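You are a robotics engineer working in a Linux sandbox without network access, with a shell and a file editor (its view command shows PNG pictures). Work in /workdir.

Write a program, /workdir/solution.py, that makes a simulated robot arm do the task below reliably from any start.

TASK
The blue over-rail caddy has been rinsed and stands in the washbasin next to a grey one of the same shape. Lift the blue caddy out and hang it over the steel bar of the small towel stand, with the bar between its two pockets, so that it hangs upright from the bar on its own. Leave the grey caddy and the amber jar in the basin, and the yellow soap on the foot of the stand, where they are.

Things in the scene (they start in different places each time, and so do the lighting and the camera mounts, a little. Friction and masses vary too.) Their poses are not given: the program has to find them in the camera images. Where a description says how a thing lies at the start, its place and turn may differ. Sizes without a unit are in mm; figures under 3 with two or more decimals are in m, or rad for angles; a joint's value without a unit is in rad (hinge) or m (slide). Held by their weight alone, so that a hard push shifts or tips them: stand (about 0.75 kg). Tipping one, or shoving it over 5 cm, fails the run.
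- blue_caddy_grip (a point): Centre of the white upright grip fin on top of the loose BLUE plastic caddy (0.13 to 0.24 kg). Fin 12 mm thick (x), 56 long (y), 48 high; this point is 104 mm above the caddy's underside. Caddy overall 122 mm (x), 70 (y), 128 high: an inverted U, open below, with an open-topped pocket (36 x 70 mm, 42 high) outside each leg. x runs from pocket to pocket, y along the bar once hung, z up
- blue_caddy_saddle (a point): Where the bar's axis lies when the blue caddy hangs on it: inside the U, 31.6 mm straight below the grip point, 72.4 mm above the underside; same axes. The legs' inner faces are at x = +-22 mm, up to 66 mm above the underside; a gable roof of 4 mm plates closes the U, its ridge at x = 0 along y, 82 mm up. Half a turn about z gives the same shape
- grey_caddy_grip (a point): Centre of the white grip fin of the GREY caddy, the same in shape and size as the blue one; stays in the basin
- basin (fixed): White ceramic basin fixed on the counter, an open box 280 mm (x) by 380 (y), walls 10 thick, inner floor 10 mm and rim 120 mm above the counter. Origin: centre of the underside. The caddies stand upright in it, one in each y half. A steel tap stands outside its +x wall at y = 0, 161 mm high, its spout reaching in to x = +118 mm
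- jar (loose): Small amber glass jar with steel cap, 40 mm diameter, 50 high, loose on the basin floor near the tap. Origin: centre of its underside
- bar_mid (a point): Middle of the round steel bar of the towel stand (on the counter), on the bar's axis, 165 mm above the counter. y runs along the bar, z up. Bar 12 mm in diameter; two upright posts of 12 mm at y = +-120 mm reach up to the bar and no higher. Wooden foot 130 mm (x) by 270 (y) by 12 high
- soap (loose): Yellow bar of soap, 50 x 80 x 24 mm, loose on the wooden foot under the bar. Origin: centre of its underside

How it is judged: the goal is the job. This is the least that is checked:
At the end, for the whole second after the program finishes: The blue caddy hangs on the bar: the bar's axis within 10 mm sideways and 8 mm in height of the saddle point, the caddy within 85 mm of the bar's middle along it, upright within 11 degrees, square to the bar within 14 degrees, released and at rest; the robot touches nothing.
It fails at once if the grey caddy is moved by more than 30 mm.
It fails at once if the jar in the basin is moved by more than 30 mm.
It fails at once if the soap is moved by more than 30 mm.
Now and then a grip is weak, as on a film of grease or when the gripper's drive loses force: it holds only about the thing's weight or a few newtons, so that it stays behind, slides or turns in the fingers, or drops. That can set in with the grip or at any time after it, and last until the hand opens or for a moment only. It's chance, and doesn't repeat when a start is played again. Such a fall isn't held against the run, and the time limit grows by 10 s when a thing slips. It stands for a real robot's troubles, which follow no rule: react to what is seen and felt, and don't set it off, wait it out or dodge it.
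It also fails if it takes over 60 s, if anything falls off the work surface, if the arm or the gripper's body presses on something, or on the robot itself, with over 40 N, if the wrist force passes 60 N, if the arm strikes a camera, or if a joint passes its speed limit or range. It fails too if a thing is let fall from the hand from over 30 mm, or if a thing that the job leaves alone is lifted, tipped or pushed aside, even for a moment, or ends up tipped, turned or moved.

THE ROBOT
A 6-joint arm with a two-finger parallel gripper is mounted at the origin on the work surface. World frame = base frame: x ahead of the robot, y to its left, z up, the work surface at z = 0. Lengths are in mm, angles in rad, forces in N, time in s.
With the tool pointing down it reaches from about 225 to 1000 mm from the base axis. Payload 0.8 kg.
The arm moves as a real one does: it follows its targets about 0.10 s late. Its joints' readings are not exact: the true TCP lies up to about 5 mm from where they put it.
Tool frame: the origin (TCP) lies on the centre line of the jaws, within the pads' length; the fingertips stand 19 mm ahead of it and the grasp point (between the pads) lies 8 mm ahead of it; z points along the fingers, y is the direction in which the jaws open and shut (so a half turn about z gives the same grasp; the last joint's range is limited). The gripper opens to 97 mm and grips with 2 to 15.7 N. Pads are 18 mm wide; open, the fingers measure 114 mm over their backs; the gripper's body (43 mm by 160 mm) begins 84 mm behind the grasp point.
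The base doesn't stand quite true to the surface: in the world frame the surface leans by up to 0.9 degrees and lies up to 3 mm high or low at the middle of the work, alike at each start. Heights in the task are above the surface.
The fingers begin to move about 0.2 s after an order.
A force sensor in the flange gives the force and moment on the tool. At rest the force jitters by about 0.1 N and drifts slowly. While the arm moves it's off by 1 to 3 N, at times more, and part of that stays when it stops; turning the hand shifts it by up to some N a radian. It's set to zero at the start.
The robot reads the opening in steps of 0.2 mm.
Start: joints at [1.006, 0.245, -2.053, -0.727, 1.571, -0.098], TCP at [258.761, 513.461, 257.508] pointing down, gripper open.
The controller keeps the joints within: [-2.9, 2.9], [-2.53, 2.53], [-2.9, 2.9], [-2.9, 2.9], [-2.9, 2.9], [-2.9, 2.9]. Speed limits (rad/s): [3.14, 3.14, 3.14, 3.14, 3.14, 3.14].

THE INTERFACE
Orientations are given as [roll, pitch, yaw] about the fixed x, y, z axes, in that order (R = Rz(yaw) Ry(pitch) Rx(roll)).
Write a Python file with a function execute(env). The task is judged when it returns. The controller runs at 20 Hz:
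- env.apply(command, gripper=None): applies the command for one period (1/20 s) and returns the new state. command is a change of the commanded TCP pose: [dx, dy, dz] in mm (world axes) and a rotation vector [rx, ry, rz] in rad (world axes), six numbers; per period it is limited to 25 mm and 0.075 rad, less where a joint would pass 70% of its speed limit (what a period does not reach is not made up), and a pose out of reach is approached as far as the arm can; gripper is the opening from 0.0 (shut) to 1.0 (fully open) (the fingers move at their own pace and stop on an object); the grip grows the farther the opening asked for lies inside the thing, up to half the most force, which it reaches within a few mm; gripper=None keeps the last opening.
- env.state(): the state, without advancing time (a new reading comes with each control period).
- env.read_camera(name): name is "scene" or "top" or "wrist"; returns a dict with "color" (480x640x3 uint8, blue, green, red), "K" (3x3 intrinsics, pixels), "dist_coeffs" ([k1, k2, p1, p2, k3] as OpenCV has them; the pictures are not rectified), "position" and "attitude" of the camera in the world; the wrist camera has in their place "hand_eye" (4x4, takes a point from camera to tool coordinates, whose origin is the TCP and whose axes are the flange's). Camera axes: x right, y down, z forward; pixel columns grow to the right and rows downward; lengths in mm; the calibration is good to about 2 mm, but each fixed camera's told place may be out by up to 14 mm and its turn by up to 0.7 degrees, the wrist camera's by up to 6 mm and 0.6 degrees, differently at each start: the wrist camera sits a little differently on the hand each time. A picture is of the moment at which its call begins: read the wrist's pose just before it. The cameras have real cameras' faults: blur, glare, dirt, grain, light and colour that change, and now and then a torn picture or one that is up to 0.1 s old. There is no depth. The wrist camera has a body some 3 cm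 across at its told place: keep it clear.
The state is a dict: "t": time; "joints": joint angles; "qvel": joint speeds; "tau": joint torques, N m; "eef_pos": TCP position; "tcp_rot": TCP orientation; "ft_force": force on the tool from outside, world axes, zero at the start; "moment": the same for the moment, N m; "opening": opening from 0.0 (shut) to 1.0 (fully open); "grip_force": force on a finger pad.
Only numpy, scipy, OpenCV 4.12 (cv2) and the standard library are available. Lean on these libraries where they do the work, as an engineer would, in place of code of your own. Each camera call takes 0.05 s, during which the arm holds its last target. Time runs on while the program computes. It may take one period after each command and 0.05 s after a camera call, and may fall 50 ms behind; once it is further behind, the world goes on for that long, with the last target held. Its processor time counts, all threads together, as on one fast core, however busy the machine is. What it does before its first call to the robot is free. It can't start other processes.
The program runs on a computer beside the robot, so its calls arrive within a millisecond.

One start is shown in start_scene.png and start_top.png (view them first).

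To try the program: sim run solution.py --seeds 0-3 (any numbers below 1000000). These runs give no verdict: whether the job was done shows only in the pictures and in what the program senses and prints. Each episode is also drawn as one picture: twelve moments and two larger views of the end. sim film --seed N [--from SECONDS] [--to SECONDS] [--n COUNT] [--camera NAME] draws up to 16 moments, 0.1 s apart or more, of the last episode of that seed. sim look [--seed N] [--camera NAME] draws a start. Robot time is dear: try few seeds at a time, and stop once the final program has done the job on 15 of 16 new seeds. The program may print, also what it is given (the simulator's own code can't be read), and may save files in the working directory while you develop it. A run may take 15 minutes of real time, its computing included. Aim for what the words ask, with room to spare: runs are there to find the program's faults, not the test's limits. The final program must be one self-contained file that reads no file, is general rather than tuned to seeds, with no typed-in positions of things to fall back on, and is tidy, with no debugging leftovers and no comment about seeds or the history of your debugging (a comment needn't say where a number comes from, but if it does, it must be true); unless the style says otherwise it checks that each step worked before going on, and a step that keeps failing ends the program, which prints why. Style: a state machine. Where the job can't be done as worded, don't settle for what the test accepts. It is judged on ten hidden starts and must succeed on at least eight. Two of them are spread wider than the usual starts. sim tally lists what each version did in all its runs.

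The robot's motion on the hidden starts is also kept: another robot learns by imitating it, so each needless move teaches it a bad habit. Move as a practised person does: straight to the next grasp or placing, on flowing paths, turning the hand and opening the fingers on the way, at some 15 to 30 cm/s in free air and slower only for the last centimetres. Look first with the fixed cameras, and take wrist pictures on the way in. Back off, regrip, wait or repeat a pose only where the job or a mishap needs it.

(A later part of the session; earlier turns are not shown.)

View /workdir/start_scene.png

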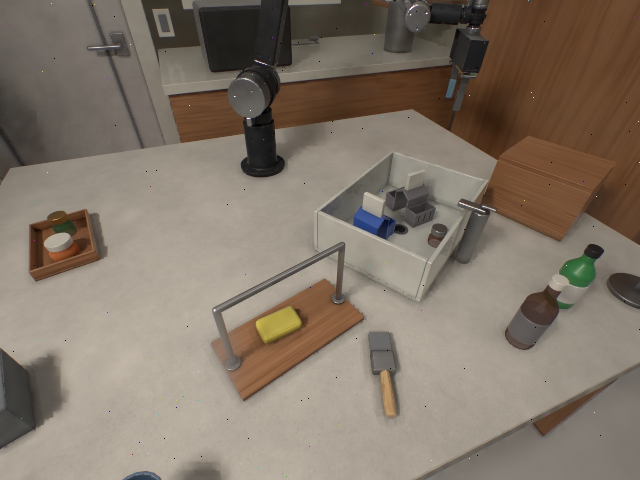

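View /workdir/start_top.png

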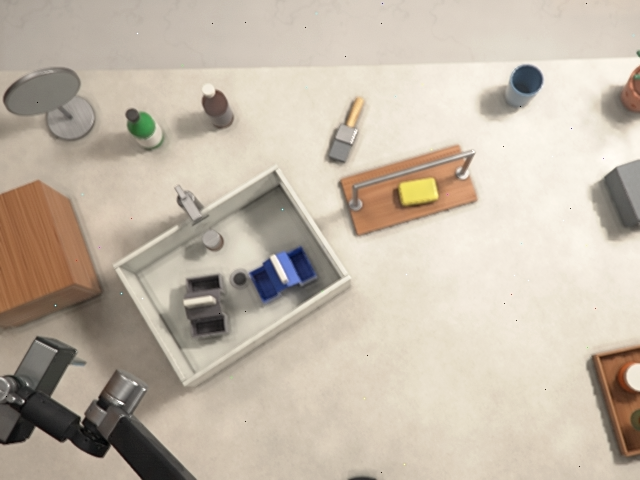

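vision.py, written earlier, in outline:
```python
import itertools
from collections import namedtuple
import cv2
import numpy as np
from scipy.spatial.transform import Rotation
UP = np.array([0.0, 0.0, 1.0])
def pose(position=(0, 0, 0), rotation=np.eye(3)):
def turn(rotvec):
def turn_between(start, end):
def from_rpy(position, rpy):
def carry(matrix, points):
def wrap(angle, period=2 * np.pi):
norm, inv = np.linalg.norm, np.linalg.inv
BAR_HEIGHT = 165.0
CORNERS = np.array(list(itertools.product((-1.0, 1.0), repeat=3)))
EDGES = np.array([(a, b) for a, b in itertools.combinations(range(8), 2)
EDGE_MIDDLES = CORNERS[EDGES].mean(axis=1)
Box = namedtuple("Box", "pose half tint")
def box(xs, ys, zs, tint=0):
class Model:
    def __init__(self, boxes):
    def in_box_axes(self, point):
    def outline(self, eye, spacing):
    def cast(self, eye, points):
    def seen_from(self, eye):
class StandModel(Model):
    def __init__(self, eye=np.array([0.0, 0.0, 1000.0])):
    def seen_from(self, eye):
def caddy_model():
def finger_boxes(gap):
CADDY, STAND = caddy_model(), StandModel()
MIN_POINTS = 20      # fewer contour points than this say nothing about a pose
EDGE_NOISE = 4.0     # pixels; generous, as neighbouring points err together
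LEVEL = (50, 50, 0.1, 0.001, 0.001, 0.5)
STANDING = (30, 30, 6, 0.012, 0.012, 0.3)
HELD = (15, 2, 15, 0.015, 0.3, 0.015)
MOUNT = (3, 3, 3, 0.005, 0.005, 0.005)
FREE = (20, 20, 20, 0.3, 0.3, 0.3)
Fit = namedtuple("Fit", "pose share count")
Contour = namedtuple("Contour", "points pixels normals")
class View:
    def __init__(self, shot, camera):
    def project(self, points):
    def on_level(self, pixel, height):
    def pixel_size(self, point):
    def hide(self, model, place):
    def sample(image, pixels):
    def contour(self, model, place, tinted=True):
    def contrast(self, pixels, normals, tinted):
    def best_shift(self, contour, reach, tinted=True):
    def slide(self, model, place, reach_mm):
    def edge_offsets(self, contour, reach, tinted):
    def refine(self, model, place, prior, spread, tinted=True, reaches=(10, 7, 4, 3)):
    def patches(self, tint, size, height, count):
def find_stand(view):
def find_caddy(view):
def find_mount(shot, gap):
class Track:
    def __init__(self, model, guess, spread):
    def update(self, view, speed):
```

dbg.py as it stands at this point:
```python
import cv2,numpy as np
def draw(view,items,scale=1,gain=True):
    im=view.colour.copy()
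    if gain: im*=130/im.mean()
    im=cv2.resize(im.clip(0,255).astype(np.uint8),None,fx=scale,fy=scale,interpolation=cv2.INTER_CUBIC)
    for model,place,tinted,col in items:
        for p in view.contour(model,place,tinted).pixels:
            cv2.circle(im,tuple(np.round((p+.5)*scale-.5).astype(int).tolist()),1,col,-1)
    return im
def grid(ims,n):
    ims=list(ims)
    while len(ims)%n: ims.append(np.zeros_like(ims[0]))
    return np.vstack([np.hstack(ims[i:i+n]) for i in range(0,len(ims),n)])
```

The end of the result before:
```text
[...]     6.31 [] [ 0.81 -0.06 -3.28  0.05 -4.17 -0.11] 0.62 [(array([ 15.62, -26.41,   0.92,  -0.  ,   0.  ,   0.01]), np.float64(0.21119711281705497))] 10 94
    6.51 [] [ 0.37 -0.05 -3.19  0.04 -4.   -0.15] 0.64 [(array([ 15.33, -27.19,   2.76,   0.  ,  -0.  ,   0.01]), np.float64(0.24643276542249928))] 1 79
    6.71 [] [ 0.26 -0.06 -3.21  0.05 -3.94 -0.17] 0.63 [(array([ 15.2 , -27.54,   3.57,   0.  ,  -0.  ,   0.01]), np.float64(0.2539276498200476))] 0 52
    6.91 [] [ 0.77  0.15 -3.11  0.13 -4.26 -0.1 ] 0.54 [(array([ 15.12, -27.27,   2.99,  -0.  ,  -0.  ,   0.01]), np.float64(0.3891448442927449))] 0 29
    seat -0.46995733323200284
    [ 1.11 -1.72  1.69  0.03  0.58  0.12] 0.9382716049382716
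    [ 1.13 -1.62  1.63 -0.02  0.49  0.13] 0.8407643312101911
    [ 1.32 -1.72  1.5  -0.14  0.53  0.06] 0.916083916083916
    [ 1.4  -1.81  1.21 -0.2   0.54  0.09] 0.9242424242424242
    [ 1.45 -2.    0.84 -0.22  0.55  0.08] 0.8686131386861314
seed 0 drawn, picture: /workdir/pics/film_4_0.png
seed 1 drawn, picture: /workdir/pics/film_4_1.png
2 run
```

View /workdir/pics/film_4_0.png

```bash
cd /workdir; cat > t4.py <<'E'
from vision import *
from dbg import *
import pickle,sys
np.set_printoptions(precision=2,suppress=True,linewidth=200)
L=pickle.load(open(f'data/log_{sys.argv[1]}.pkl','rb'))
ims=[]
for i,(shot,st,ph) in enumerate(L['shots']):
    tool=from_rpy(st['eef_pos'],st['tcp_rot']);v=View(shot,tool@L['mount']);v.hide(Model(finger_boxes(st['opening']*97)),tool)
    n=L['notes'][i] if i<len(L['notes']) else None
    it=[] if n is None else [(CADDY,n,True,(0,0,255))] if ph=='reach' else [(CADDY,tool@n[0],True,(0,0,255)),(STAND,n[1],True,(0,255,0))]
    im=draw(v,it);cv2.putText(im,'%.2f'%st['t'],(5,20),0,.7,(0,255,255),2);ims.append(im)
cv2.imwrite('a.png',grid([ims[i] for i in (0,3,5,6,9,11,14,17,len(ims)-1)],3))
for st,tg,ph in L['steps']:
    print('%.2f'%st['t'],ph,st['eef_pos'],st['eef_pos']-tg[:3,3],st['ft_force'],st['moment'],'%.1f %.1f'%(st['opening']*97,st['grip_force']))
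E
python3 t4.py 157788987
```

View /workdir/a.png

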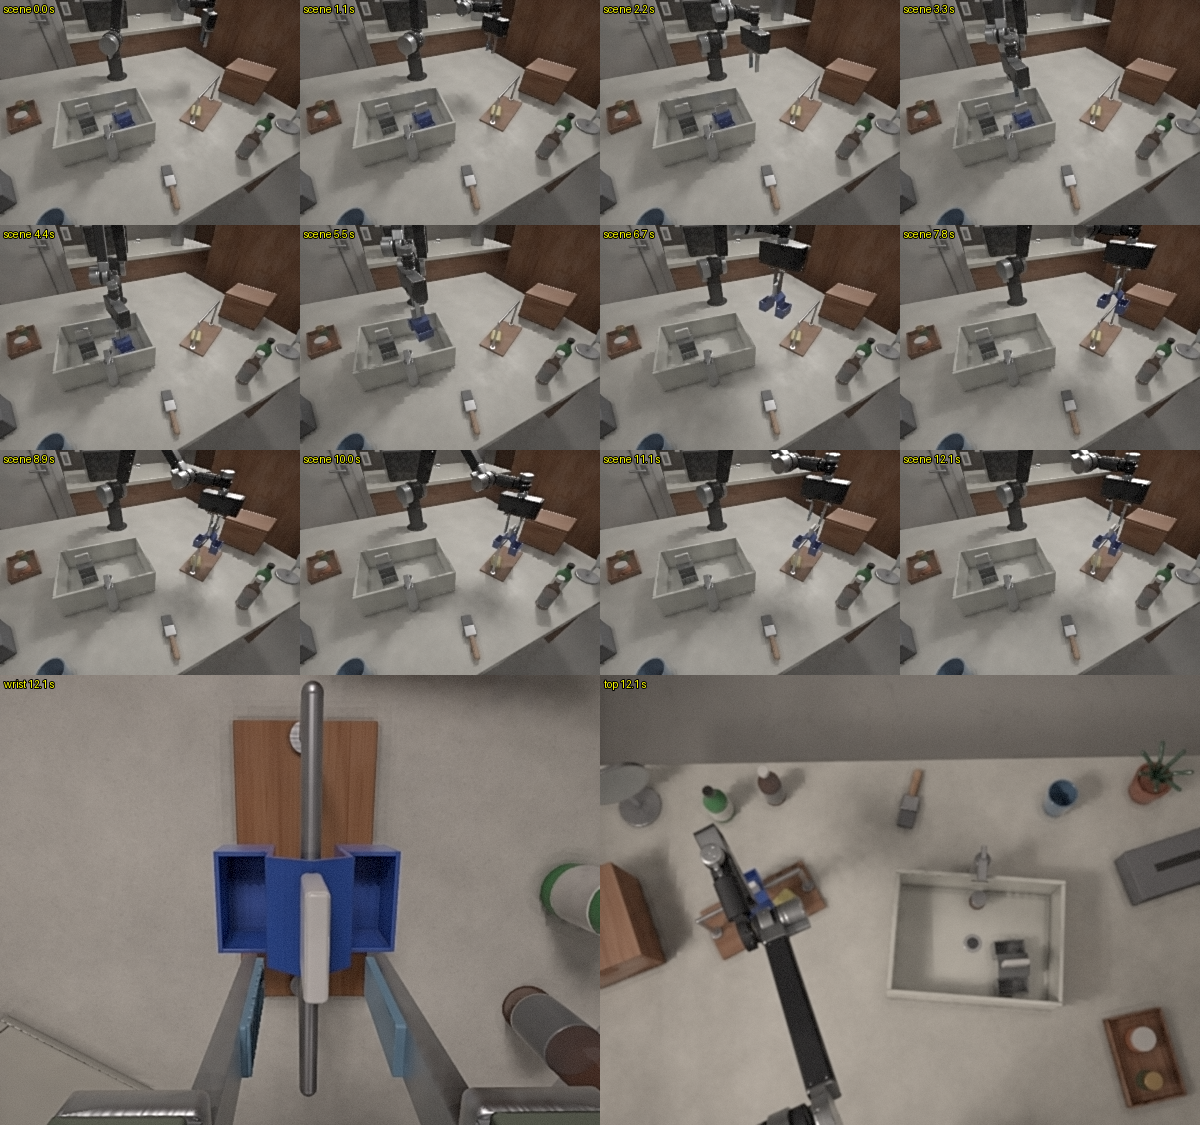

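```text
0.36 reach [258.5  513.06 256.73] [-0.91  2.26  2.92] [ 0.02 -0.49  0.04] [-0.  0.  0.] 97.1 0.0
0.41 reach [258.75 513.33 256.96] [-1.95  5.8   5.73] [-1.06  0.17  0.69] [0.03 0.03 0.  ] 97.1 0.0
0.46 reach [259.69 512.4  256.26] [-2.92  9.66  6.79] [-1.04  0.41  0.67] [0.03 0.05 0.01] 97.1 0.0
0.51 reach [260.87 509.09 253.66] [-4.24 12.64  5.33] [-1.56  1.4   0.06] [0.05 0.04 0.  ] 97.1 0.0
0.56 reach [262.58 503.89 250.76] [-5.63 15.25  3.08] [-1.99  1.97 -1.3 ] [0.04 0.05 0.  ] 93.8 0.0
0.61 reach [265.02 497.23 248.82] [-6.9  17.89  1.5 ] [-2.52  1.13  0.01] [ 0.03  0.06 -0.  ] 87.9 0.0
0.66 reach [268.22 489.18 247.88] [-8.   20.67  0.73] [-2.73  1.6  -0.13] [0.05 0.08 0.01] 81.0 0.0
0.71 reach [272.12 479.69 247.55] [-9.   23.5   0.48] [-4.38  0.46  0.43] [0.06 0.1  0.01] 73.7 0.0
0.76 reach [276.63 468.7  247.49] [-9.66 25.53  0.46] [-5.81 -0.88  1.07] [0.02 0.11 0.02] 66.2 0.0
0.81 reach [281.6  456.5  247.55] [-9.86 26.34  0.53] [-5.13  0.04 -0.41] [0.01 0.12 0.01] 58.9 0.0
0.86 reach [286.78 443.65 247.64] [-9.85 26.5   0.63] [-3.21 -1.73 -0.29] [-0.01  0.13  0.02] 51.4 0.0
0.91 reach [292.04 430.59 247.74] [-9.77 26.45  0.74] [-4.84 -0.64 -1.41] [-0.    0.16  0.02] 45.5 0.0
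0.96 reach [297.33 417.52 247.84] [-9.65 26.38  0.84] [-6.12 -0.65 -0.66] [0.02 0.15 0.01] 43.2 0.0
1.01 reach [302.62 404.45 247.92] [-9.52 26.32  0.92] [-4.35  0.7  -0.72] [-0.    0.18  0.01] 42.4 0.0
1.06 reach [307.9  391.39 247.97] [-9.42 26.28  0.97] [-5.85  1.13  0.05] [0.   0.19 0.02] 42.2 0.0
1.11 reach [313.18 378.35 248.01] [-9.31 26.24  1.01] [-5.54  0.69 -0.61] [0.01 0.19 0.01] 42.0 0.0
1.16 reach [318.44 365.31 248.04] [-9.23 26.21  1.04] [-5.62  0.09  0.09] [-0.01  0.22  0.02] 42.0 0.0
1.21 reach [323.69 352.27 248.06] [-9.14 26.18  1.06] [-5.04  1.1  -0.57] [-0.01  0.21  0.02] 42.0 0.0
1.26 reach [328.94 339.24 248.1 ] [-9.07 26.16  1.1 ] [-6.87 -0.02 -0.01] [-0.    0.21  0.02] 42.0 0.0
1.31 reach [334.19 326.2  248.12] [-8.99 26.14  1.12] [-8.57  0.51 -0.81] [-0.01  0.22  0.01] 42.0 0.0
1.36 reach [339.43 313.17 248.15] [-8.92 26.11  1.15] [-6.72  2.11 -1.27] [-0.01  0.23  0.01] 42.0 0.0
1.41 reach [344.67 300.14 248.17] [-8.85 26.09  1.17] [-6.81  1.05 -0.74] [-0.    0.22  0.01] 42.0 0.0
1.46 reach [349.91 287.11 248.2 ] [-8.79 26.07  1.2 ] [-6.37 -0.77 -0.97] [-0.02  0.21  0.02] 42.0 0.0
1.51 reach [355.14 274.08 248.22] [-8.73 26.05  1.22] [-5.56  0.14 -0.64] [-0.02  0.22  0.02] 42.0 0.0
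1.56 reach [360.38 261.04 248.25] [-8.66 26.03  1.25] [-7.81  0.44  0.24] [-0.01  0.23  0.01] 42.0 0.0
1.61 reach [365.62 248.01 248.27] [-8.6  26.    1.27] [-6.51  1.18  0.74] [-0.02  0.22  0.02] 42.0 0.0
1.66 reach [370.82 235.04 248.29] [-8.57 26.04  1.29] [-6.35 -0.08  0.61] [-0.    0.24  0.  ] 42.0 0.0
1.71 reach [376.05 222.02 248.31] [-8.5  26.03  1.31] [-5.77  0.14 -0.31] [-0.01  0.23  0.01] 42.0 0.0
1.76 reach [381.29 208.99 248.33] [-8.44 26.01  1.33] [-6.96  0.39 -1.24] [-0.01  0.22  0.01] 42.0 0.0
1.81 reach [386.53 195.97 248.36] [-8.37 26.    1.36] [-7.03  0.35 -0.91] [-0.02  0.22  0.01] 42.0 0.0
1.86 reach [391.78 182.94 248.39] [-8.29 25.98  1.39] [-5.54 -1.48 -0.35] [-0.    0.22  0.01] 42.0 0.0
1.91 reach [397.02 169.92 248.42] [-8.22 25.97  1.42] [-6.06 -0.84  0.06] [-0.01  0.22  0.01] 42.0 0.0
1.96 reach [402.25 156.88 248.44] [-8.16 25.94  1.44] [-5.39 -1.42 -0.19] [-0.    0.21  0.01] 42.0 0.0
2.01 reach [407.13 143.77 248.44] [-8.46 25.84  1.44] [-5.96 -0.92  0.28] [-0.01  0.22  0.01] 42.0 0.0
2.06 reach [411.54 130.59 248.43] [-9.22 25.67  1.43] [-6.44 -0.33  0.04] [-0.02  0.23  0.01] 42.0 0.0
2.11 reach [415.49 117.41 248.44] [-10.44  25.5    1.44] [-6.39  0.18  0.14] [-0.01  0.2   0.01] 42.0 0.0
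2.16 reach [419.21 104.29 248.25] [-11.89  25.39   1.25] [-7.58 -0.11 -0.83] [-0.02  0.22  0.01] 42.0 0.0
2.21 reach [423.7   91.33 248.22] [-12.58  25.44   1.22] [-9.14 -0.4   0.12] [-0.01  0.26  0.01] 42.0 0.0
2.26 reach [428.8   78.44 248.37] [-12.65  25.56   1.37] [-6.18  0.31  0.99] [-0.01  0.23  0.02] 42.0 0.0
2.31 reach [434.1   65.55 248.53] [-12.52  25.68   1.53] [-6.49  0.72  1.49] [-0.02  0.2   0.02] 42.0 0.0
2.36 reach [439.43  52.65 248.66] [-12.36  25.79   1.66] [-7.51  0.21 -0.55] [-0.02  0.24  0.01] 42.0 0.0
2.41 reach [444.75  39.74 248.78] [-12.22  25.89   1.78] [-5.84 -0.4  -0.39] [-0.02  0.22  0.01] 42.0 0.0
2.46 reach [450.09  26.83 248.9 ] [-12.05  25.99   1.9 ] [-6.9  -0.15 -0.78] [-0.02  0.22  0.01] 42.0 0.0
2.51 reach [455.45  13.9  249.04] [-11.85  26.06   2.04] [-7.84 -1.44 -0.92] [-0.03  0.23  0.02] 42.0 0.0
2.56 reach [460.83   0.8  249.16] [-13.94  31.74   2.16] [-7.    0.35  0.76] [0.03 0.24 0.01] 42.0 0.0
2.66 reach [471.27 -24.42 249.24] [-9.1  23.97  1.8 ] [-6.44  0.11  0.04] [0.01 0.22 0.01] 42.0 0.0
2.71 reach [474.68 -35.01 249.17] [-8.93 23.61  1.62] [-6.81  0.77 -1.26] [0.   0.22 0.01] 42.0 0.0
2.76 reach [478.52 -46.65 249.41] [-9.39 25.5   4.67] [-5.31  1.55 -1.23] [-0.    0.22  0.02] 42.0 0.0
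2.86 reach [484.83 -66.49 247.22] [-6.59 16.92  9.66] [-6.88 -0.6   0.65] [-0.01  0.24  0.01] 42.0 0.0
2.91 reach [487.5  -73.89 244.46] [-5.86 15.72 13.9 ] [-5.91 -1.21  0.57] [-0.03  0.21  0.02] 42.0 0.0
2.96 reach [490.22 -81.39 239.22] [-5.53 15.86 19.92] [-7.09 -0.34  1.54] [-0.02  0.23  0.01] 42.0 0.0
3.06 reach [494.53 -93.27 224.66] [-2.97  9.56 16.61] [-6.27 -0.37  0.43] [-0.02  0.23  0.01] 42.0 0.0
3.11 reach [497.44 -97.63 219.32] [-0.89  7.82 18.76] [-5.65  0.57  0.33] [-0.04  0.21  0.02] 42.0 0.0
3.16 reach [ 500.29 -101.74  212.88] [ 1.11  6.42 23.45] [-6.98 -0.75 -0.05] [-0.03  0.22  0.01] 42.0 0.0
3.26 reach [ 501.59 -106.46  196.66] [ 2.47  3.07 17.39] [-6.17 -0.2  -0.22] [-0.02  0.24  0.01] 42.0 0.0
3.31 reach [ 502.13 -107.7   190.73] [ 3.03  2.25 17.65] [-5.78 -1.68 -0.01] [-0.04  0.21  0.02] 42.0 0.0
3.36 reach [ 502.44 -108.58  184.16] [ 3.35  1.65 19.8 ] [-7.09 -1.92 -0.04] [-0.04  0.24  0.02] 42.0 0.0
3.46 reach [ 501.69 -109.06  170.68] [ 3.06  1.25 14.29] [-6.86  0.13  0.44] [0.   0.25 0.01] 42.0 0.0
3.51 reach [ 501.77 -109.27  165.95] [ 3.25  1.06 14.39] [-5.88 -0.09 -0.35] [-0.01  0.21  0.01] 42.0 0.0
3.56 reach [ 501.73 -109.36  160.68] [ 3.27  0.98 15.97] [-6.1  -1.9  -0.14] [-0.03  0.22  0.02] 42.0 0.0
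3.66 reach [ 500.87 -109.23  149.99] [ 2.44  1.11 11.5 ] [-7.09 -0.9  -0.68] [-0.03  0.24  0.02] 42.0 0.0
3.71 reach [ 500.89 -109.34  146.07] [ 2.47  0.99 11.59] [-6.48 -1.31  0.46] [-0.03  0.21  0.01] 42.0 0.0
3.76 reach [ 500.74 -109.42  141.51] [ 2.32  0.91 10.9 ] [-6.11 -0.76  0.92] [-0.03  0.22  0.02] 42.0 0.0
3.81 reach [ 500.24 -109.43  136.68] [1.83 0.9  9.1 ] [-6.13 -0.96 -0.43] [-0.03  0.22  0.02] 42.0 0.0
3.86 reach [ 499.67 -109.52  132.27] [1.25 0.81 6.84] [-6.56 -0.76  0.15] [-0.03  0.23  0.02] 42.0 0.0
3.91 reach [ 499.22 -109.57  128.72] [0.8  0.77 4.73] [-5.96 -0.27 -0.51] [-0.02  0.22  0.02] 42.0 0.0
3.96 reach [ 498.94 -109.63  126.22] [0.52 0.7  3.1 ] [-6.9  -0.27  0.05] [-0.03  0.23  0.02] 42.0 0.0
4.01 grip [ 498.82 -109.71  124.66] [0.4  0.62 2.03] [-6.61  0.15  0.12] [-0.01  0.22  0.01] 42.0 0.0
4.06 grip [ 498.81 -109.8   123.83] [0.39 0.54 1.45] [-6.61 -0.09  0.56] [-0.01  0.22  0.01] 42.0 0.0
4.11 grip [ 498.85 -109.88  123.47] [0.43 0.46 1.21] [-6.49 -0.15  0.34] [-0.01  0.22  0.02] 42.0 0.0
4.16 grip [ 498.88 -109.93  123.35] [0.47 0.41 1.15] [-6.52 -0.71  0.33] [-0.01  0.22  0.02] 42.0 0.0
4.21 grip [ 498.9  -109.96  123.33] [0.48 0.38 1.16] [-6.47 -0.26  0.24] [-0.    0.22  0.01] 38.8 0.0
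4.26 grip [ 498.9  -109.98  123.34] [0.48 0.36 1.17] [-6.15 -0.38  0.23] [-0.01  0.22  0.01] 32.8 0.0
4.31 grip [ 498.88 -109.99  123.32] [0.46 0.35 1.16] [-6.29 -0.25 -0.1 ] [-0.01  0.21  0.01] 25.9 0.0
4.36 grip [ 498.85 -109.98  123.28] [0.44 0.36 1.12] [-6.43 -0.17 -0.04] [-0.02  0.22  0.01] 18.6 0.0
4.41 grip [ 498.81 -109.99  123.23] [0.4  0.34 1.08] [-6.3  -0.57 -0.5 ] [-0.08  0.1  -0.02] 12.1 7.6
4.46 grip [ 498.82 -109.99  123.23] [0.4  0.34 1.08] [-7.15 -0.33  1.2 ] [0.   0.27 0.02] 12.1 7.8
4.51 grip [ 498.81 -109.99  123.23] [0.4  0.34 1.07] [-7.02 -0.51  0.94] [-0.02  0.25  0.02] 12.1 7.8
4.56 grip [ 498.81 -109.99  123.23] [0.4  0.34 1.07] [-6.88 -0.2   1.03] [-0.01  0.26  0.02] 12.1 7.8
4.61 grip [ 498.82 -109.99  123.23] [0.4  0.34 1.08] [-7.24 -0.31  1.1 ] [-0.01  0.25  0.02] 12.1 7.8
4.66 grip [ 498.81 -109.99  123.23] [0.4  0.34 1.07] [-7.06 -0.38  1.21] [-0.01  0.25  0.02] 12.1 7.8
4.71 grip [ 498.82 -109.99  123.23] [0.4  0.34 1.07] [-7.09 -0.39  1.09] [-0.01  0.26  0.03] 12.1 7.8
4.76 grip [ 498.81 -109.99  123.23] [0.4  0.34 1.08] [-7.06 -0.35  0.86] [-0.02  0.25  0.02] 12.1 7.8
4.81 carry [ 498.82 -110.    123.23] [ 0.4   0.34 -1.85] [-7.2  -0.5   1.04] [-0.01  0.25  0.02] 12.1 7.8
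4.91 carry [ 498.62 -109.92  123.22] [ 0.21  0.41 -9.18] [-3.12 -1.43  4.43] [-0.14 -0.34  0.01] 12.1 7.9
4.96 carry [ 496.14 -109.07  123.65] [ -2.28   1.26 -15.9 ] [-6.17 -0.59 -2.22] [-0.07 -0.04  0.02] 12.1 7.9
5.01 carry [ 493.53 -108.28  127.18] [ -4.88   2.05 -26.99] [-5.43 -1.43 -3.34] [-0.05  0.23  0.01] 12.1 7.8
5.11 carry [ 492.22 -107.82  143.58] [ -6.2    2.52 -27.09] [-7.41 -0.97 -3.03] [-0.07  0.08  0.02] 12.1 7.8
5.16 carry [ 491.87 -107.7   152.22] [ -6.54   2.63 -29.45] [-8.62 -1.52 -5.27] [-0.03  0.24  0.02] 12.1 7.8
5.21 carry [ 491.74 -107.65  163.2 ] [ -6.68   2.68 -34.97] [-6.39 -1.97 -3.75] [-0.04  0.19  0.02] 12.1 7.8
5.31 carry [ 493.81 -108.36  188.09] [ -4.61   1.98 -26.57] [-4.89 -2.1  -2.52] [-0.09  0.02  0.02] 12.1 7.8
5.36 carry [ 493.34 -108.2   197.21] [ -5.08   2.14 -28.46] [-6.73 -0.33 -2.38] [-0.04  0.22  0.02] 12.1 7.8
5.41 carry [ 492.74 -107.99  207.69] [ -5.67   2.34 -34.48] [-7.55  0.53 -4.24] [-0.04  0.19  0.02] 12.1 7.8
5.51 carry [ 494.33 -108.53  231.75] [ -4.09   1.8  -26.78] [-6.34 -2.   -0.68] [-0.09  0.04  0.02] 12.1 7.8
5.56 carry [ 493.87 -108.37  240.72] [ -4.77   0.89 -27.46] [-6.7  -0.44 -1.77] [-0.03  0.24  0.02] 12.1 7.8
5.61 carry [ 493.5  -108.25  250.78] [ -6.16  -3.76 -29.7 ] [-6.69  0.01 -2.3 ] [-0.03  0.21  0.01] 12.1 7.8
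5.71 carry [ 495.47 -106.77  270.92] [ -5.95 -10.63 -19.61] [-5.49 -3.22 -0.03] [-0.19  0.11  0.01] 12.1 7.8
5.76 carry [ 496.   -103.18  277.05] [ -7.   -14.46 -18.64] [-7.39 -2.59 -2.26] [-0.13  0.27  0.01] 12.1 7.8
5.81 carry [497.03 -97.13 282.85] [ -7.88 -17.42 -16.94] [-6.95 -1.78 -1.6 ] [-0.11  0.26  0.02] 12.1 7.8
5.86 carry [498.88 -89.61 288.19] [ -8.27 -20.51 -14.72] [-7.65 -2.97 -1.65] [-0.15  0.24  0.02] 12.1 7.8
5.91 carry [501.06 -80.56 292.42] [ -8.67 -23.65 -12.74] [-7.5  -3.02 -1.18] [-0.15  0.26  0.03] 12.1 7.8
5.96 carry [503.48 -69.93 295.48] [ -9.12 -26.56 -11.18] [-7.53 -2.44 -0.82] [-0.17  0.29  0.03] 12.1 7.8
6.01 carry [506.16 -57.82 297.57] [ -9.33 -28.15 -10.01] [-8.44 -1.42 -0.91] [-0.12  0.28  0.02] 12.1 7.8
6.06 carry [508.86 -44.73 299.36] [ -9.52 -28.76  -8.75] [-7.89 -2.02 -2.24] [-0.1   0.26  0.02] 12.1 7.8
6.11 carry [511.6  -31.23 301.44] [ -9.69 -28.96  -6.94] [-8.85 -2.08 -1.71] [-0.1   0.29  0.02] 12.1 7.8
6.16 carry [514.46 -17.62 303.57] [ -9.72 -29.05  -4.94] [-10.55  -2.36  -1.44] [-0.09  0.3   0.02] 12.1 7.8
6.21 carry [517.43  -4.01 304.86] [ -9.64 -29.14  -3.72] [-10.62  -3.56  -1.36] [-0.11  0.29  0.02] 12.1 7.8
6.26 carry [520.38   9.57 305.34] [ -9.59 -29.25  -3.26] [-11.05  -3.84  -1.62] [-0.1   0.29  0.02] 12.1 7.8
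6.31 carry [523.31  23.14 305.41] [ -9.56 -29.38  -3.2 ] [-11.11  -3.84  -2.22] [-0.1   0.31  0.01] 12.1 7.8
6.36 carry [526.26  36.69 305.35] [ -9.5  -29.52  -3.26] [-9.81 -3.38 -2.1 ] [-0.11  0.32  0.02] 12.1 7.8
6.41 carry [529.25  50.24 305.31] [ -9.41 -29.67  -3.31] [-10.01  -2.87  -2.42] [-0.11  0.32  0.02] 12.1 7.8
6.46 carry [532.26  63.79 305.27] [ -9.29 -29.82  -3.35] [-9.93 -3.11 -2.85] [-0.1   0.32  0.01] 12.1 7.8
6.51 carry [535.3   77.34 305.27] [ -9.16 -29.96  -3.35] [-12.03  -3.45  -2.83] [-0.09  0.3   0.01] 12.1 7.8
6.56 carry [538.33  90.89 305.27] [ -9.02 -30.11  -3.35] [-11.96  -4.79  -2.65] [-0.1   0.32  0.01] 12.1 7.8
6.61 carry [541.37 104.45 305.27] [ -8.88 -30.25  -3.35] [-10.35  -2.91  -2.57] [-0.1   0.32  0.01] 12.1 7.8
6.66 carry [544.4  118.   305.28] [ -8.74 -30.4   -3.35] [-7.57 -2.42 -2.21] [-0.08  0.3   0.01] 12.1 7.8
6.71 carry [547.45 131.56 305.27] [ -8.59 -30.54  -3.36] [-8.01 -2.75 -0.94] [-0.09  0.3   0.02] 12.1 7.8
6.76 carry [550.49 145.12 305.26] [ -8.45 -30.67  -3.36] [-10.13  -3.24  -1.84] [-0.1   0.33  0.01] 12.1 7.8
6.81 carry [553.53 158.7  305.25] [ -8.3  -30.79  -3.37] [-9.08 -4.02 -2.45] [-0.1   0.32  0.01] 12.1 7.8
6.86 carry [556.59 172.26 305.26] [ -8.14 -30.92  -3.37] [-8.93 -3.17 -0.68] [-0.09  0.31  0.01] 12.1 7.8
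6.91 carry [559.67 185.99 305.25] [ -9.38 -37.59  -3.37] [-11.03  -2.95  -1.34] [-0.22  0.34  0.01] 12.1 7.8
7.01 carry [566.02 213.54 305.27] [ -4.88 -30.49  -1.16] [-9.17 -3.97 -1.34] [-0.23  0.23  0.01] 12.1 7.8
7.06 carry [567.62 225.42 304.52] [ -2.91 -31.53  -0.91] [-9.89 -3.7  -1.19] [-0.19  0.29  0.01] 12.1 7.8
7.11 carry [568.5  239.27 303.28] [ -1.04 -34.63  -1.37] [-9.62 -2.51 -1.37] [-0.17  0.26  0.01] 12.1 7.8
7.21 carry [568.12 264.2  301.06] [ -2.06 -23.97  -3.35] [-10.12  -2.73  -2.35] [-0.13  0.31  0.01] 12.1 7.8
7.26 carry [568.11 273.66 300.99] [ -3.51 -22.44  -3.37] [-10.54  -2.2   -2.96] [-0.13  0.38  0.01] 12.1 7.8
7.31 carry [569.41 283.99 301.9 ] [ -5.62 -20.99  -2.42] [-9.93 -2.43 -2.27] [-0.09  0.37  0.01] 12.1 7.8
7.41 carry [574.48 300.73 303.86] [-4.37 -9.54 -0.69] [-10.25  -1.59  -1.78] [-0.02  0.3   0.01] 12.1 7.8
7.46 carry [576.56 305.34 304.12] [-4.53 -6.6  -0.47] [-10.27  -1.64  -2.2 ] [-0.06  0.35  0.01] 12.1 7.8
7.51 carry [579.11 308.89 304.4 ] [-3.91 -2.65 -0.23] [-10.13  -1.43  -2.46] [-0.01  0.33 -0.  ] 12.1 7.8
7.61 carry [582.97 311.27 304.66] [0.38 1.46 2.94] [-9.22 -2.46 -2.29] [-0.08  0.24  0.01] 12.1 7.8
7.66 carry [583.02 311.29 303.98] [0.7  2.11 6.47] [-10.23  -2.9   -3.12] [-0.14  0.39  0.01] 12.1 7.8
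7.71 carry [584.26 311.94 303.87] [ 2.13  3.22 15.79] [-10.1   -2.07  -1.39] [-0.1   0.33  0.  ] 12.1 7.8
7.81 carry [584.03 311.87 294.7 ] [ 1.73  3.32 16.36] [-9.38 -2.5  -2.48] [-0.15  0.39  0.02] 12.1 7.8
7.86 carry [583.46 311.64 288.15] [ 1.11  3.13 16.31] [-8.8  -2.69 -0.37] [-0.11  0.32  0.01] 12.1 7.8
7.91 carry [583.11 311.5  280.59] [ 0.74  3.01 18.5 ] [-9.93 -1.25 -0.92] [-0.11  0.34  0.01] 12.1 7.8
8.01 carry [582.18 311.1  265.27] [-0.16  2.6  12.93] [-10.68  -3.35  -3.02] [-0.13  0.41  0.  ] 12.1 7.8
8.06 carry [582.47 311.21 259.72] [ 0.14  2.71 13.84] [-9.47 -2.32 -2.2 ] [-0.1   0.31  0.01] 12.1 7.8
8.11 carry [582.74 311.33 253.43] [ 0.41  2.82 15.91] [-9.84 -2.91 -1.02] [-0.11  0.33  0.01] 12.1 7.8
8.21 carry [581.92 310.98 239.99] [-0.45  2.45  9.19] [-11.59  -2.26  -1.92] [-0.14  0.41  0.  ] 12.1 7.8
8.26 carry [581.98 311.01 235.62] [-0.4   2.48  8.41] [-8.97 -3.03 -2.1 ] [-0.1   0.32  0.01] 12.1 7.8
8.31 carry [582.2  311.03 231.54] [-0.19  2.49  8.83] [-10.31  -2.87  -1.75] [-0.07  0.36  0.  ] 12.1 7.8
8.41 carry [582.1  310.14 224.09] [-0.31  1.56  5.02] [-10.27  -2.9   -2.27] [-0.12  0.37  0.  ] 12.1 7.8
8.46 carry [582.34 309.88 221.91] [-0.08  1.29  4.77] [-9.9  -2.64 -1.75] [-0.1   0.31  0.01] 12.1 7.8
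8.51 carry [582.62 309.7  219.88] [0.2  1.11 4.4 ] [-9.64 -1.52 -2.18] [-0.09  0.31  0.01] 12.1 7.8
8.56 carry [582.69 309.49 217.91] [0.27 0.9  3.87] [-9.88 -2.67 -1.89] [-0.09  0.34 -0.  ] 12.1 7.8
8.61 carry [582.71 309.32 216.2 ] [0.29 0.73 3.39] [-9.91 -3.51 -2.77] [-0.11  0.33  0.01] 12.1 7.8
8.66 carry [582.73 309.19 214.76] [0.31 0.6  3.02] [-10.08  -3.57  -2.53] [-0.11  0.34  0.01] 12.1 7.8
8.71 carry [582.74 309.11 213.55] [0.32 0.52 2.8 ] [-9.81 -3.19 -1.6 ] [-0.11  0.33  0.01] 12.1 7.8
8.76 carry [582.77 309.07 212.49] [0.35 0.48 2.75] [-8.92 -2.36 -2.15] [-0.1   0.31  0.01] 12.1 7.8
8.81 carry [582.79 309.04 211.5 ] [0.37 0.45 2.76] [-9.61 -2.65 -2.23] [-0.1   0.33  0.  ] 12.1 7.8
8.86 seat [582.8  309.03 210.52] [0.38 0.44 2.78] [-9.98 -2.69 -2.33] [-0.1   0.33  0.  ] 12.1 7.8
8.91 seat [582.8  309.02 209.52] [0.38 0.43 2.78] [-9.85 -3.13 -1.82] [-0.1   0.32  0.01] 12.1 7.8
8.96 seat [582.78 309.01 208.48] [0.36 0.42 2.73] [-10.15  -3.48  -1.89] [-0.12  0.34  0.01] 12.1 7.8
9.01 seat [582.75 309.   207.43] [0.33 0.41 2.69] [-10.16  -3.1   -1.52] [-0.12  0.35  0.01] 12.1 7.8
9.06 seat [582.74 308.99 206.39] [0.32 0.4  2.65] [-10.72  -3.14  -2.05] [-0.11  0.35  0.01] 12.1 7.8
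9.11 seat [582.72 308.99 205.36] [0.3  0.4  2.61] [-10.38  -3.18  -2.18] [-0.11  0.33  0.01] 12.1 7.8
9.16 seat [582.71 308.99 204.33] [0.29 0.4  2.59] [-9.48 -2.5  -1.88] [-0.1   0.32  0.01] 12.1 7.8
9.21 seat [582.72 308.98 203.31] [0.3  0.39 2.57] [-10.26  -3.39  -2.12] [-0.11  0.33  0.01] 12.1 7.8
9.26 seat [582.83 308.99 202.59] [0.41 0.41 2.85] [-14.56  -5.32   6.58] [-0.58  1.36  0.02] 12.1 7.9
9.31 release [583.27 309.24 202.63] [0.85 0.65 2.89] [-12.46  -4.51   4.71] [-0.34  0.94  0.03] 12.1 7.9
9.36 release [583.47 309.32 202.59] [1.05 0.73 2.85] [-13.58  -4.16   7.2 ] [-0.45  1.23  0.03] 12.1 7.9
9.41 release [583.53 309.35 202.6 ] [1.11 0.76 2.86] [-13.68  -4.26   6.43] [-0.43  1.2   0.03] 12.1 7.9
9.46 release [583.53 309.35 202.61] [1.11 0.76 2.86] [-13.66  -4.39   6.27] [-0.45  1.22  0.03] 12.1 7.9
9.51 release [583.54 309.35 202.26] [1.12 0.76 2.51] [-9.16 -2.38  0.24] [-0.08  0.29  0.01] 15.2 0.0
9.56 release [583.33 309.25 201.59] [0.91 0.66 1.85] [-9.54 -2.74  0.19] [-0.1   0.33  0.01] 21.1 0.0
9.61 release [583.16 309.18 201.08] [0.74 0.59 1.34] [-9.49 -3.12  0.66] [-0.11  0.34  0.01] 28.2 0.0
9.66 release [583.04 309.12 200.77] [0.62 0.53 1.03] [-9.8  -3.44  0.35] [-0.11  0.34  0.  ] 35.3 0.0
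9.71 release [582.98 309.1  200.65] [0.56 0.51 0.91] [-9.88 -3.16  0.07] [-0.11  0.33  0.01] 39.7 0.0
9.76 release [582.95 309.08 200.6 ] [0.53 0.49 0.86] [-9.86 -3.42  0.32] [-0.12  0.34  0.01] 41.3 0.0
9.81 release [582.93 309.07 200.59] [0.51 0.48 0.85] [-9.92 -3.44  0.37] [-0.12  0.33  0.01] 41.6 0.0
9.86 release [582.91 309.07 200.57] [0.49 0.48 0.83] [-10.17  -3.25   0.24] [-0.11  0.34  0.01] 41.8 0.0
9.91 away [582.9  309.07 200.56] [ 0.48  0.48 -2.11] [-9.91 -3.39  0.39] [-0.11  0.33  0.01] 42.0 0.0
10.01 away [582.13 308.74 199.93] [ -0.29   0.15 -10.05] [-10.31  -2.55  -0.24] [-0.1   0.32  0.  ] 42.0 0.0
10.06 away [580.36 307.98 199.55] [ -2.06  -0.61 -17.58] [-8.84 -1.37 -0.48] [-0.08  0.29  0.  ] 42.0 0.0
10.11 away [578.48 307.18 202.51] [ -3.94  -1.41 -27.47] [-9.83 -3.04 -1.42] [-0.09  0.35  0.  ] 42.0 0.0
10.21 away [579.42 307.59 219.57] [ -3.    -1.   -20.83] [-10.83  -2.01  -0.1 ] [-0.09  0.31  0.01] 42.0 0.0
10.26 away [579.94 307.81 227.51] [ -2.48  -0.78 -18.29] [-11.25  -2.66  -1.01] [-0.11  0.33  0.01] 42.0 0.0
10.31 away [580.3  307.96 235.12] [ -2.12  -0.63 -16.89] [-9.96 -3.63  0.18] [-0.1   0.32  0.01] 42.0 0.0
10.41 away [581.28 308.37 247.37] [-1.14 -0.22 -8.65] [-10.49  -2.18   0.7 ] [-0.09  0.3   0.  ] 42.0 0.0
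10.46 away [581.45 308.45 250.95] [-0.97 -0.14 -6.67] [-9.53 -2.32 -0.82] [-0.08  0.31  0.  ] 42.0 0.0
10.51 away [581.61 308.51 253.85] [-0.81 -0.08 -5.13] [-9.87 -3.01  0.29] [-0.09  0.33  0.01] 42.0 0.0
10.61 away [582.11 308.73 257.74] [-0.31  0.14 -1.77] [-9.5  -3.26  0.03] [-0.09  0.31  0.  ] 42.0 0.0
10.66 away [582.19 308.76 258.53] [-0.23  0.17 -1.1 ] [-9.01 -3.45  0.14] [-0.11  0.31  0.01] 42.0 0.0
10.71 away [582.23 308.78 258.97] [-0.19  0.19 -0.74] [-9.63 -3.03  0.12] [-0.1   0.33  0.01] 42.0 0.0
10.81 away [582.34 308.83 259.47] [-0.08  0.24 -0.27] [-9.96 -2.94  0.25] [-0.1   0.33  0.01] 42.0 0.0
```

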